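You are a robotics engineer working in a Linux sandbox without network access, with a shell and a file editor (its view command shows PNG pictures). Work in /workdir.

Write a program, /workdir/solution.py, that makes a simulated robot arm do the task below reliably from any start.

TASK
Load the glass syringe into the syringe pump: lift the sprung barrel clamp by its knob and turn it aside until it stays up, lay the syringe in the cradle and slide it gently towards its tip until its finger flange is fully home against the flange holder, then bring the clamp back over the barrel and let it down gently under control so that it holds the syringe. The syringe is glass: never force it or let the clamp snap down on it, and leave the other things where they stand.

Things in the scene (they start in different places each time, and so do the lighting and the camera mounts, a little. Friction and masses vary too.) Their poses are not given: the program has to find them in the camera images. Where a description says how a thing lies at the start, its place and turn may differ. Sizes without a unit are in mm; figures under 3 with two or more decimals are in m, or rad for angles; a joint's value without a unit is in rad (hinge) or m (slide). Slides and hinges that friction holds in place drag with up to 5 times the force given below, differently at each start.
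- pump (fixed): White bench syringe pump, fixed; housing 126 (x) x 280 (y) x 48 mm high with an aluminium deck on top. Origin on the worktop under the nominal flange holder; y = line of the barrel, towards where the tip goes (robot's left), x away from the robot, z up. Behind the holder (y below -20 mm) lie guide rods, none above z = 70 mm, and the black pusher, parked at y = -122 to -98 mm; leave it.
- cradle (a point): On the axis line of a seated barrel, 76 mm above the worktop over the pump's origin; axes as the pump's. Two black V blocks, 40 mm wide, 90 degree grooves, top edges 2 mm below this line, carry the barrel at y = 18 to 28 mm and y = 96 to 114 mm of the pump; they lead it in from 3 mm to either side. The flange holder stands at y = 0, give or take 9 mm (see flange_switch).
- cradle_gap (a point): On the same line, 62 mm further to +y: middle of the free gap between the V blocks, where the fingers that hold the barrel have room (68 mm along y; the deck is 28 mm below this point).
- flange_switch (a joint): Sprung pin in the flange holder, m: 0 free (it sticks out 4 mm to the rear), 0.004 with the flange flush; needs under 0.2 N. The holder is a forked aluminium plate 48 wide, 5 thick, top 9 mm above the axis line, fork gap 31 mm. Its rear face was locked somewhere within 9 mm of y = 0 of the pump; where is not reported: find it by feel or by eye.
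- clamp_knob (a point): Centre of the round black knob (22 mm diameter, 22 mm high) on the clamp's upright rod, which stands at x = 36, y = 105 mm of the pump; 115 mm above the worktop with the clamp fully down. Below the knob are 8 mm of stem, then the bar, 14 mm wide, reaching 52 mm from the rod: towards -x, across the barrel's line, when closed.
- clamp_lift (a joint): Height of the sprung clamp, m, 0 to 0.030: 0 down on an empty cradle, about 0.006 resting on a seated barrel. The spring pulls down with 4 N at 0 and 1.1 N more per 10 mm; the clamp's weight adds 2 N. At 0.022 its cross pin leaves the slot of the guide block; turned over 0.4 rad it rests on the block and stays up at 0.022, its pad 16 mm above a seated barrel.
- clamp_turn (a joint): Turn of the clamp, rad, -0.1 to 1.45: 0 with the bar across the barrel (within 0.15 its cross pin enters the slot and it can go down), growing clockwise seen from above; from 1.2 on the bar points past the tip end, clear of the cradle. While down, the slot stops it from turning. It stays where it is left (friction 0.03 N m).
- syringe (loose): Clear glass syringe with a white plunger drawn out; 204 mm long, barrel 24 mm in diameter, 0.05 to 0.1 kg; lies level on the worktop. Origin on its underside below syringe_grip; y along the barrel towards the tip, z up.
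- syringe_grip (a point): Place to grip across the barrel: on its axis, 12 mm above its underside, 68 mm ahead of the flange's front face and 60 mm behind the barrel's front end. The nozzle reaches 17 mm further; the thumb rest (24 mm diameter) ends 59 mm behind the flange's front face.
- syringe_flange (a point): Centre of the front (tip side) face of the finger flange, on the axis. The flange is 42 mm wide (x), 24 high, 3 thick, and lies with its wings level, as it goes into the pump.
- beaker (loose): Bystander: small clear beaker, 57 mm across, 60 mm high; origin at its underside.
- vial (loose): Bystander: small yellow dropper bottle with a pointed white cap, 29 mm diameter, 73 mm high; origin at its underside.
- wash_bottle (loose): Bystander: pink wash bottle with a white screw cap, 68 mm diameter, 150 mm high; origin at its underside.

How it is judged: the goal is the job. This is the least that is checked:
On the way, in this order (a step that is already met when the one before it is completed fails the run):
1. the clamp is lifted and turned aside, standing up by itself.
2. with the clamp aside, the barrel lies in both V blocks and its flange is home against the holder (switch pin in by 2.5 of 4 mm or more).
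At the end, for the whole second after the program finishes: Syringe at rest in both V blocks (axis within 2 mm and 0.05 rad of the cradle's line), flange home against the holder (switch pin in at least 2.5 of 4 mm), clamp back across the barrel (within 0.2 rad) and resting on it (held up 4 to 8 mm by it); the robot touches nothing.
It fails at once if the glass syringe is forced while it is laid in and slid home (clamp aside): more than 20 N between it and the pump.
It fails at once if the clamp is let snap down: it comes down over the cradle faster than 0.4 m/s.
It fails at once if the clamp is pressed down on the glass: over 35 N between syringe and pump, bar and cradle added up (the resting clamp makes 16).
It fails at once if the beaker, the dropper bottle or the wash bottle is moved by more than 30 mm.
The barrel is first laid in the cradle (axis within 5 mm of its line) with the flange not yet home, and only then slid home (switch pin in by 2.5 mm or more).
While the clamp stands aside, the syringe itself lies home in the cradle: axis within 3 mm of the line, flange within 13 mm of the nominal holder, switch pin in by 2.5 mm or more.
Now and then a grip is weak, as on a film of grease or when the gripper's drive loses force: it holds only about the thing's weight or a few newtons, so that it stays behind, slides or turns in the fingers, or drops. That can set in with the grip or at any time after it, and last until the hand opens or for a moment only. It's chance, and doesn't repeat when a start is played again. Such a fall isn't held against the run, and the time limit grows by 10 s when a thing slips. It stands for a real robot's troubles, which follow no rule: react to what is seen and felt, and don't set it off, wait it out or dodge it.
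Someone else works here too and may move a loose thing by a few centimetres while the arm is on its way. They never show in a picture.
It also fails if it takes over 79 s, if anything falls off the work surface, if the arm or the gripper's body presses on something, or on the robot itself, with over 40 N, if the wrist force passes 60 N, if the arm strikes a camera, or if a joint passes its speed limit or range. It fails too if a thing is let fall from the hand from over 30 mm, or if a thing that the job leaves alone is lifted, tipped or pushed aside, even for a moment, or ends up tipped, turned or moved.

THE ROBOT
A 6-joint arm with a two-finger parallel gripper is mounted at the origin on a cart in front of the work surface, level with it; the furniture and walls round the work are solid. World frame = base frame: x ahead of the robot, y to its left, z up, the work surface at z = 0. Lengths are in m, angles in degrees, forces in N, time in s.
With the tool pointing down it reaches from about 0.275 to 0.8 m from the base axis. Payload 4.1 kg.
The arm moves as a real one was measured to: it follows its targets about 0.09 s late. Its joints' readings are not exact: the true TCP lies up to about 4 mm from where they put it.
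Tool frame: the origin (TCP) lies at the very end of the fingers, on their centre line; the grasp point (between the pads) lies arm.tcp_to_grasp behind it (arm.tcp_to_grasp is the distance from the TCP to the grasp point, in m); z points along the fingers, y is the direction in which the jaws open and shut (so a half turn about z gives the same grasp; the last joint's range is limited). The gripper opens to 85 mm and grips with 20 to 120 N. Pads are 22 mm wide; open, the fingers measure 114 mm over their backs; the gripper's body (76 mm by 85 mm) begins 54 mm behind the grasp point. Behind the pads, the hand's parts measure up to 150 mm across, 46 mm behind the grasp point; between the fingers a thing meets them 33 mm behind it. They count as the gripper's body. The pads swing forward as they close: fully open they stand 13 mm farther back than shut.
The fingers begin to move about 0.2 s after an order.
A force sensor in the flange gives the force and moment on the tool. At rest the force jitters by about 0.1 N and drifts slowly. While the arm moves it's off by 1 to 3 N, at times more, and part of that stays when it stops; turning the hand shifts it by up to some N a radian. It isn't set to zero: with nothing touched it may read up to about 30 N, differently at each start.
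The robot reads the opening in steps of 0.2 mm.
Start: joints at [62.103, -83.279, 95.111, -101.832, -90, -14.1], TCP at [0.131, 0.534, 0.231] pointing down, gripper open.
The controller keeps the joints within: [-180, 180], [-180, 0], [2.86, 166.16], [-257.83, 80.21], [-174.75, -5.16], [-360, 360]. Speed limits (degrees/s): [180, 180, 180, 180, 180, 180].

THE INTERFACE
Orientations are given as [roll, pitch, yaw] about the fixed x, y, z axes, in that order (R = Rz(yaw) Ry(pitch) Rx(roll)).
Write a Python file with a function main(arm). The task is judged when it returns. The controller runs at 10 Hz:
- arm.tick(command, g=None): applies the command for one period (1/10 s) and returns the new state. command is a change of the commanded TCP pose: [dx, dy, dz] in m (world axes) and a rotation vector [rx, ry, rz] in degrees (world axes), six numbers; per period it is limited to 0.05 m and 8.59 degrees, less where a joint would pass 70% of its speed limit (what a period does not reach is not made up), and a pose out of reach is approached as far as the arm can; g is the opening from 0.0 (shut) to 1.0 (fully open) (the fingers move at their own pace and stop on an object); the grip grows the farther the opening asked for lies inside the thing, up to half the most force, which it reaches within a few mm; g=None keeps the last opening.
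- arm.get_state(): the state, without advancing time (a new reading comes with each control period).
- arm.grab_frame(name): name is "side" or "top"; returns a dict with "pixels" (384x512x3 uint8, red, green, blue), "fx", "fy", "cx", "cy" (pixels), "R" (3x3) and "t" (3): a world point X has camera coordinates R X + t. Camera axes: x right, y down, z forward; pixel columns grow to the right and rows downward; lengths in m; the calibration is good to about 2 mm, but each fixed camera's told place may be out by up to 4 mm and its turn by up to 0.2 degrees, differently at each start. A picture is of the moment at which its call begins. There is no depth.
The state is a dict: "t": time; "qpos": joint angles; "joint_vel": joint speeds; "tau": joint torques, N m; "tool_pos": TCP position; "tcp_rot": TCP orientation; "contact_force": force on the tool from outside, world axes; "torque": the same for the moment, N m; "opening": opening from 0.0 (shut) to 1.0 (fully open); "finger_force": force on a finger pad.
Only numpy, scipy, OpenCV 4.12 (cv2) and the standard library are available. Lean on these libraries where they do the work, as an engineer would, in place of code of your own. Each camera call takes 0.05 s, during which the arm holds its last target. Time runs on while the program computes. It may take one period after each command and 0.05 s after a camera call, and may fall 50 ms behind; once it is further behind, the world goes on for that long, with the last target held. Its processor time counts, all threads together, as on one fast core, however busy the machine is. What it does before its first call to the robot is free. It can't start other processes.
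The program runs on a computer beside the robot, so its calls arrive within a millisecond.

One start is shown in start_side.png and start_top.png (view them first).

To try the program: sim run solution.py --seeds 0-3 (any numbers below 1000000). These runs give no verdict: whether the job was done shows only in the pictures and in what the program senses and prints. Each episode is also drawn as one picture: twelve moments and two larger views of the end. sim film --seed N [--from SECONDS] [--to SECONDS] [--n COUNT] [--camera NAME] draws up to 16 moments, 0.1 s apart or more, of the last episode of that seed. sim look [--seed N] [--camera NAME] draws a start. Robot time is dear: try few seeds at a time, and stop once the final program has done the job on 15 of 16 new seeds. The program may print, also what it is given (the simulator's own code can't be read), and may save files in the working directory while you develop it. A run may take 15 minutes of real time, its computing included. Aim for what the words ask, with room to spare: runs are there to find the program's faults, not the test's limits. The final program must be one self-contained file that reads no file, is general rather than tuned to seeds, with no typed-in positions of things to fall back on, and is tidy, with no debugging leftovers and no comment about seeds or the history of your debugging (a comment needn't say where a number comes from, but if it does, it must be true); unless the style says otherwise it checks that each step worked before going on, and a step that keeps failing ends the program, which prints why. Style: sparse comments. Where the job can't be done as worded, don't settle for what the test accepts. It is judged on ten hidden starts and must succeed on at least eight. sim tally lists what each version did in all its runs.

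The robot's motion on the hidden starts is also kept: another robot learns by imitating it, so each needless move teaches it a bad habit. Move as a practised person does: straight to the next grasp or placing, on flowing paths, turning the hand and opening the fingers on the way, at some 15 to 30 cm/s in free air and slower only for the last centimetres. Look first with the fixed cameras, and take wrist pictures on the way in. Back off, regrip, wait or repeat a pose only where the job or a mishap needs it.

View /workdir/start_side.png

View /workdir/start_top.png

```bash
cd /workdir; ls -la; sim --help; sim run --help; sim look --help; sim film --help; nproc; python3 -c "import cv2,scipy,sys;print(cv2.__version__,scipy.__version__,sys.version)"; pip list 2>/dev/null
```

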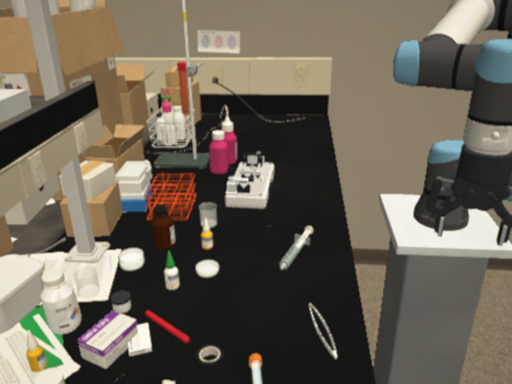

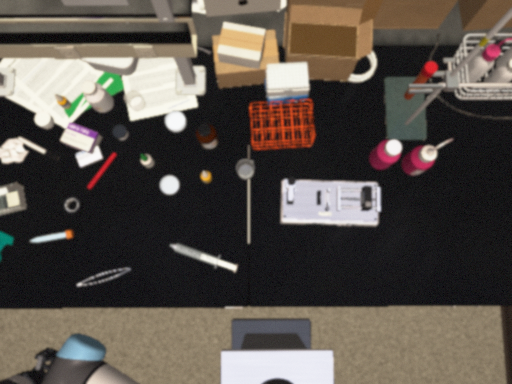

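```text
total 592
drwxr-xr-x  3 agent agent   4096 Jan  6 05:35 .
drwxr-xr-x 23 root  root    4096 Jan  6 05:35 ..
drwxr-xr-x  2 agent agent   4096 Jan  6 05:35 pics
-rw-r--r--  1 agent agent 261325 Jan  1  1970 start_side.png
-rw-r--r--  1 agent agent 328200 Jan  1  1970 start_top.png
usage: sim [-h] {run,look,film,tally} ...

positional arguments:
  {run,look,film,tally}

options:
  -h, --help            show this help message and exit
usage: sim run [-h] [--seeds SEEDS] [--film] program

positional arguments:
  program

options:
  -h, --help     show this help message and exit
  --seeds SEEDS
  --film
usage: sim look [-h] [--seed SEED] [--camera CAMERA]

options:
  -h, --help       show this help message and exit
  --seed SEED
  --camera CAMERA
usage: sim film [-h] [--seed SEED] [--from START] [--to STOP] [--n N]
                [--camera CAMERA]

options:
  -h, --help       show this help message and exit
  --seed SEED
  --from START
  --to STOP
  --n N
  --camera CAMERA
4
4.12.0 1.16.1 3.13.15 (main, Aug  5 2026, 12:25:43) [GCC 15.3.0]
```

```bash
cd /workdir; mkdir -p data; cat > cap.py <<'E'
import numpy as np, pickle, time
def main(arm):
    fr={n:[arm.grab_frame(n) for _ in range(3)] for n in("top","side")}
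    s=arm.get_state()
    import glob
    k=len(glob.glob('/workdir/data/f*.pkl'))
    pickle.dump((fr,s),open(f'/workdir/data/f{k}.pkl','wb'))
    np.set_printoptions(precision=4,suppress=True)
    print(k,arm.tcp_to_grasp)
    for n in fr:
        f=fr[n][0];R=np.array(f['R']);print(n,f['fx'],f['fy'],f['cx'],f['cy'],-R.T@f['t'],R[2])
    if k==0: print(s,dir(arm))
E
time sim run cap.py --seeds 0; ls data pics
```

```text
seed 0: ran (1.6 s)
  peaks (forces smoothed over 0.04 s; joint_speed as a share of its limit): {'wrist_N': 0.02, 'joint_speed': 0.0}
  printed:
    0 0.0187
    top 479.123044596933 479.123044596933 260.8383005671723 201.75321198638787 [0.3722 0.0602 1.3955] [ 0.1376 -0.0016 -0.9905]
    side 456.8960462810926 456.8960462810926 252.58537655645762 191.88905213079198 [0.3932 1.2458 0.6224] [ 0.1065 -0.9124 -0.3952]
    {'t': 0.3, 'qpos': array([  62.1036,  -83.2794,   95.1108, -101.8329,  -90.0002,  -14.1003]), 'joint_vel': array([ 0.0214,  0.0833, -0.0456,  0.0667, -0.0221, -0.0481]), 'tau': array([ -0.001 , -27.798 , -22.6789,  -2.5127,  -0.0042,  -0.0046]), 'tool_pos': array([0.1311, 0.5341, 0.2313]), 'tcp_rot': array([179.9994,  -0.0015,  76.2038]), 'contact_force': array([  3.4972,   6.646 , -11.1226]), 'torque': array([ 0.1717, -0.215 , -0.0675]), 'finger_force': 0.0, 'opening': 1.0001990632318503} ['Unreachable', '__class__', '__delattr__', '__dict__', '__dir__', '__doc__', '__eq__', '__format__', '__ge__', '__getattribute__', '__getstate__', '__gt__', '__hash__', '__init__', '__init_subclass__', '__le__', '__lt__', '__module__', '__ne__', '__new__', '__reduce__', '__reduce_ex__', '__repr__', '__setattr__', '__sizeof__', '__str__', '__subclasshook__', '__weakref__', 'get_state', 'grab_frame', 'tcp_to_grasp', 'tick']
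1 run
data:
f0.pkl

pics:

real	0m15.456s
user	0m0.048s
sys	0m0.026s
```

```bash
cd /workdir; sed -i "s/    k=len(glob.*/    k=int(abs(fr['top'][0]['t'][0])*1e7)%100000/" cap.py; time sim run cap.py --seeds 1-11; ls data pics
```

```text
seed 1: ran (1.6 s)
  peaks (forces smoothed over 0.04 s; joint_speed as a share of its limit): {'wrist_N': 0.02, 'joint_speed': 0.0}
  printed:
    79064 0.0187
    top 479.123044596933 479.123044596933 260.8383005671723 201.75321198638787 [0.3744 0.0487 1.3926] [ 0.113  -0.0079 -0.9936]
    side 456.8960462810926 456.8960462810926 252.58537655645762 191.88905213079198 [0.4107 1.251  0.6453] [ 0.0894 -0.9059 -0.4139]
seed 2: ran (1.6 s)
  peaks (forces smoothed over 0.04 s; joint_speed as a share of its limit): {'wrist_N': 0.02, 'joint_speed': 0.0}
  printed:
    13384 0.0187
    top 479.123044596933 479.123044596933 260.8383005671723 201.75321198638787 [0.359  0.0422 1.4193] [ 0.1328  0.0023 -0.9911]
    side 456.8960462810926 456.8960462810926 252.58537655645762 191.88905213079198 [0.4153 1.2447 0.6401] [ 0.1077 -0.9059 -0.4095]
seed 3: ran (1.6 s)
  peaks (forces smoothed over 0.04 s; joint_speed as a share of its limit): {'wrist_N': 0.02, 'joint_speed': 0.0}
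  printed:
    37716 0.0187
    top 479.123044596933 479.123044596933 260.8383005671723 201.75321198638787 [0.3744 0.0416 1.4146] [ 0.1205  0.0037 -0.9927]
    side 456.8960462810926 456.8960462810926 252.58537655645762 191.88905213079198 [0.3929 1.2414 0.6364] [ 0.1161 -0.902  -0.4159]
seed 4: ran (1.6 s)
  peaks (forces smoothed over 0.04 s; joint_speed as a share of its limit): {'wrist_N': 0.02, 'joint_speed': 0.0}
  printed:
    48188 0.0187
    top 479.123044596933 479.123044596933 260.8383005671723 201.75321198638787 [0.3759 0.0482 1.39  ] [ 0.1407 -0.0079 -0.99  ]
    side 456.8960462810926 456.8960462810926 252.58537655645762 191.88905213079198 [0.4008 1.253  0.6464] [ 0.1145 -0.9097 -0.3992]
seed 5: ran (1.6 s)
  peaks (forces smoothed over 0.04 s; joint_speed as a share of its limit): {'wrist_N': 0.02, 'joint_speed': 0.0}
  printed:
    29424 0.0187
    top 479.123044596933 479.123044596933 260.8383005671723 201.75321198638787 [0.3487 0.0481 1.4209] [ 0.1463 -0.004  -0.9892]
    side 456.8960462810926 456.8960462810926 252.58537655645762 191.88905213079198 [0.4238 1.2418 0.6291] [ 0.087  -0.906  -0.4142]
seed 6: ran (1.6 s)
  peaks (forces smoothed over 0.04 s; joint_speed as a share of its limit): {'wrist_N': 0.02, 'joint_speed': 0.0}
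  printed:
    48914 0.0187
    top 479.123044596933 479.123044596933 260.8383005671723 201.75321198638787 [0.3574 0.0297 1.4166] [ 0.1298  0.0057 -0.9915]
    side 456.8960462810926 456.8960462810926 252.58537655645762 191.88905213079198 [0.3967 1.2381 0.6462] [ 0.1072 -0.8991 -0.4245]
seed 7: ran (1.6 s)
  peaks (forces smoothed over 0.04 s; joint_speed as a share of its limit): {'wrist_N': 0.02, 'joint_speed': 0.0}
  printed:
    76877 0.0187
    top 479.123044596933 479.123044596933 260.8383005671723 201.75321198638787 [0.3757 0.06   1.3877] [ 0.1168 -0.029  -0.9927]
    side 456.8960462810926 456.8960462810926 252.58537655645762 191.88905213079198 [0.3951 1.2254 0.6147] [ 0.1098 -0.9117 -0.3959]
seed 8: ran (1.6 s)
  peaks (forces smoothed over 0.04 s; joint_speed as a share of its limit): {'wrist_N': 0.02, 'joint_speed': 0.0}
  printed:
    82488 0.0187
    top 479.123044596933 479.123044596933 260.8383005671723 201.75321198638787 [0.349  0.0558 1.41  ] [ 0.1485 -0.0159 -0.9888]
    side 456.8960462810926 456.8960462810926 252.58537655645762 191.88905213079198 [0.4214 1.256  0.6371] [ 0.1026 -0.9048 -0.4134]
seed 9: ran (1.6 s)
  peaks (forces smoothed over 0.04 s; joint_speed as a share of its limit): {'wrist_N': 0.02, 'joint_speed': 0.0}
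  printed:
    45748 0.0187
    top 479.123044596933 479.123044596933 260.8383005671723 201.75321198638787 [0.3442 0.0421 1.4178] [ 0.1481  0.0132 -0.9889]
    side 456.8960462810926 456.8960462810926 252.58537655645762 191.88905213079198 [0.4113 1.2259 0.6309] [ 0.1124 -0.9021 -0.4165]
seed 10: ran (1.6 s)
  peaks (forces smoothed over 0.04 s; joint_speed as a share of its limit): {'wrist_N': 0.02, 'joint_speed': 0.0}
  printed:
    88855 0.0187
    top 479.123044596933 479.123044596933 260.8383005671723 201.75321198638787 [0.3625 0.0452 1.4226] [ 0.1306 -0.0154 -0.9913]
    side 456.8960462810926 456.8960462810926 252.58537655645762 191.88905213079198 [0.408  1.2643 0.6209] [ 0.0953 -0.9142 -0.3939]
seed 11: ran (1.6 s)
  peaks (forces smoothed over 0.04 s; joint_speed as a share of its limit): {'wrist_N': 0.02, 'joint_speed': 0.0}
  printed:
    22652 0.0187
    top 479.123044596933 479.123044596933 260.8383005671723 201.75321198638787 [0.352  0.0463 1.3898] [ 0.1554  0.001  -0.9879]
    side 456.8960462810926 456.8960462810926 252.58537655645762 191.88905213079198 [0.3978 1.2433 0.6252] [ 0.1138 -0.9107 -0.3971]
11 run
data:
f0.pkl
f13384.pkl
f22652.pkl
f29424.pkl
f37716.pkl
f45748.pkl
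f48188.pkl
f48914.pkl
f76877.pkl
f79064.pkl
f82488.pkl
f88855.pkl

pics:

real	0m37.009s
user	0m0.057s
sys	0m0.014s
```

```bash
cd /workdir; i=1; for k in 79064 13384 37716 48188 29424 48914 76877 82488 45748 88855 22652; do mv data/f$k.pkl data/f$i.pkl; i=$((i+1)); done
cat > v.py <<'E'
import pickle,numpy as np,cv2
F=[pickle.load(open(f'data/f{i}.pkl','rb'))[0] for i in range(12)]
def mos(ims,c): return np.vstack([np.hstack(ims[i:i+c]) for i in range(0,len(ims),c)])
cv2.imwrite('pics/tops.png',mos([cv2.resize(f['top'][0]['pixels'][110:320,110:450,::-1],None,fx=1.7,fy=1.7,interpolation=cv2.INTER_CUBIC) for f in F],3))
cv2.imwrite('pics/sides.png',mos([cv2.resize(f['side'][0]['pixels'][110:310,160:370,::-1],None,fx=2.2,fy=2.2,interpolation=cv2.INTER_CUBIC) for f in F],4))
f=F[0]
a=np.mean([x['pixels'] for x in f['top']],0).astype('u1');b=np.mean([x['pixels'] for x in f['side']],0).astype('u1')
print(np.std(f['top'][0]['pixels'].astype(float)-f['top'][1]['pixels']))
z=lambda im:cv2.resize(im[...,::-1],None,fx=7,fy=7,interpolation=cv2.INTER_CUBIC)
cv2.imwrite('pics/z.png',mos([z(a[165:240,270:390]),z(a[220:295,150:270]),z(b[140:215,190:310]),z(b[210:285,240:360])],2))
E
python3 v.py
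```

View /workdir/pics/tops.png

View /workdir/pics/sides.png

View /workdir/pics/z.png

```text
3.7772821621648704
```

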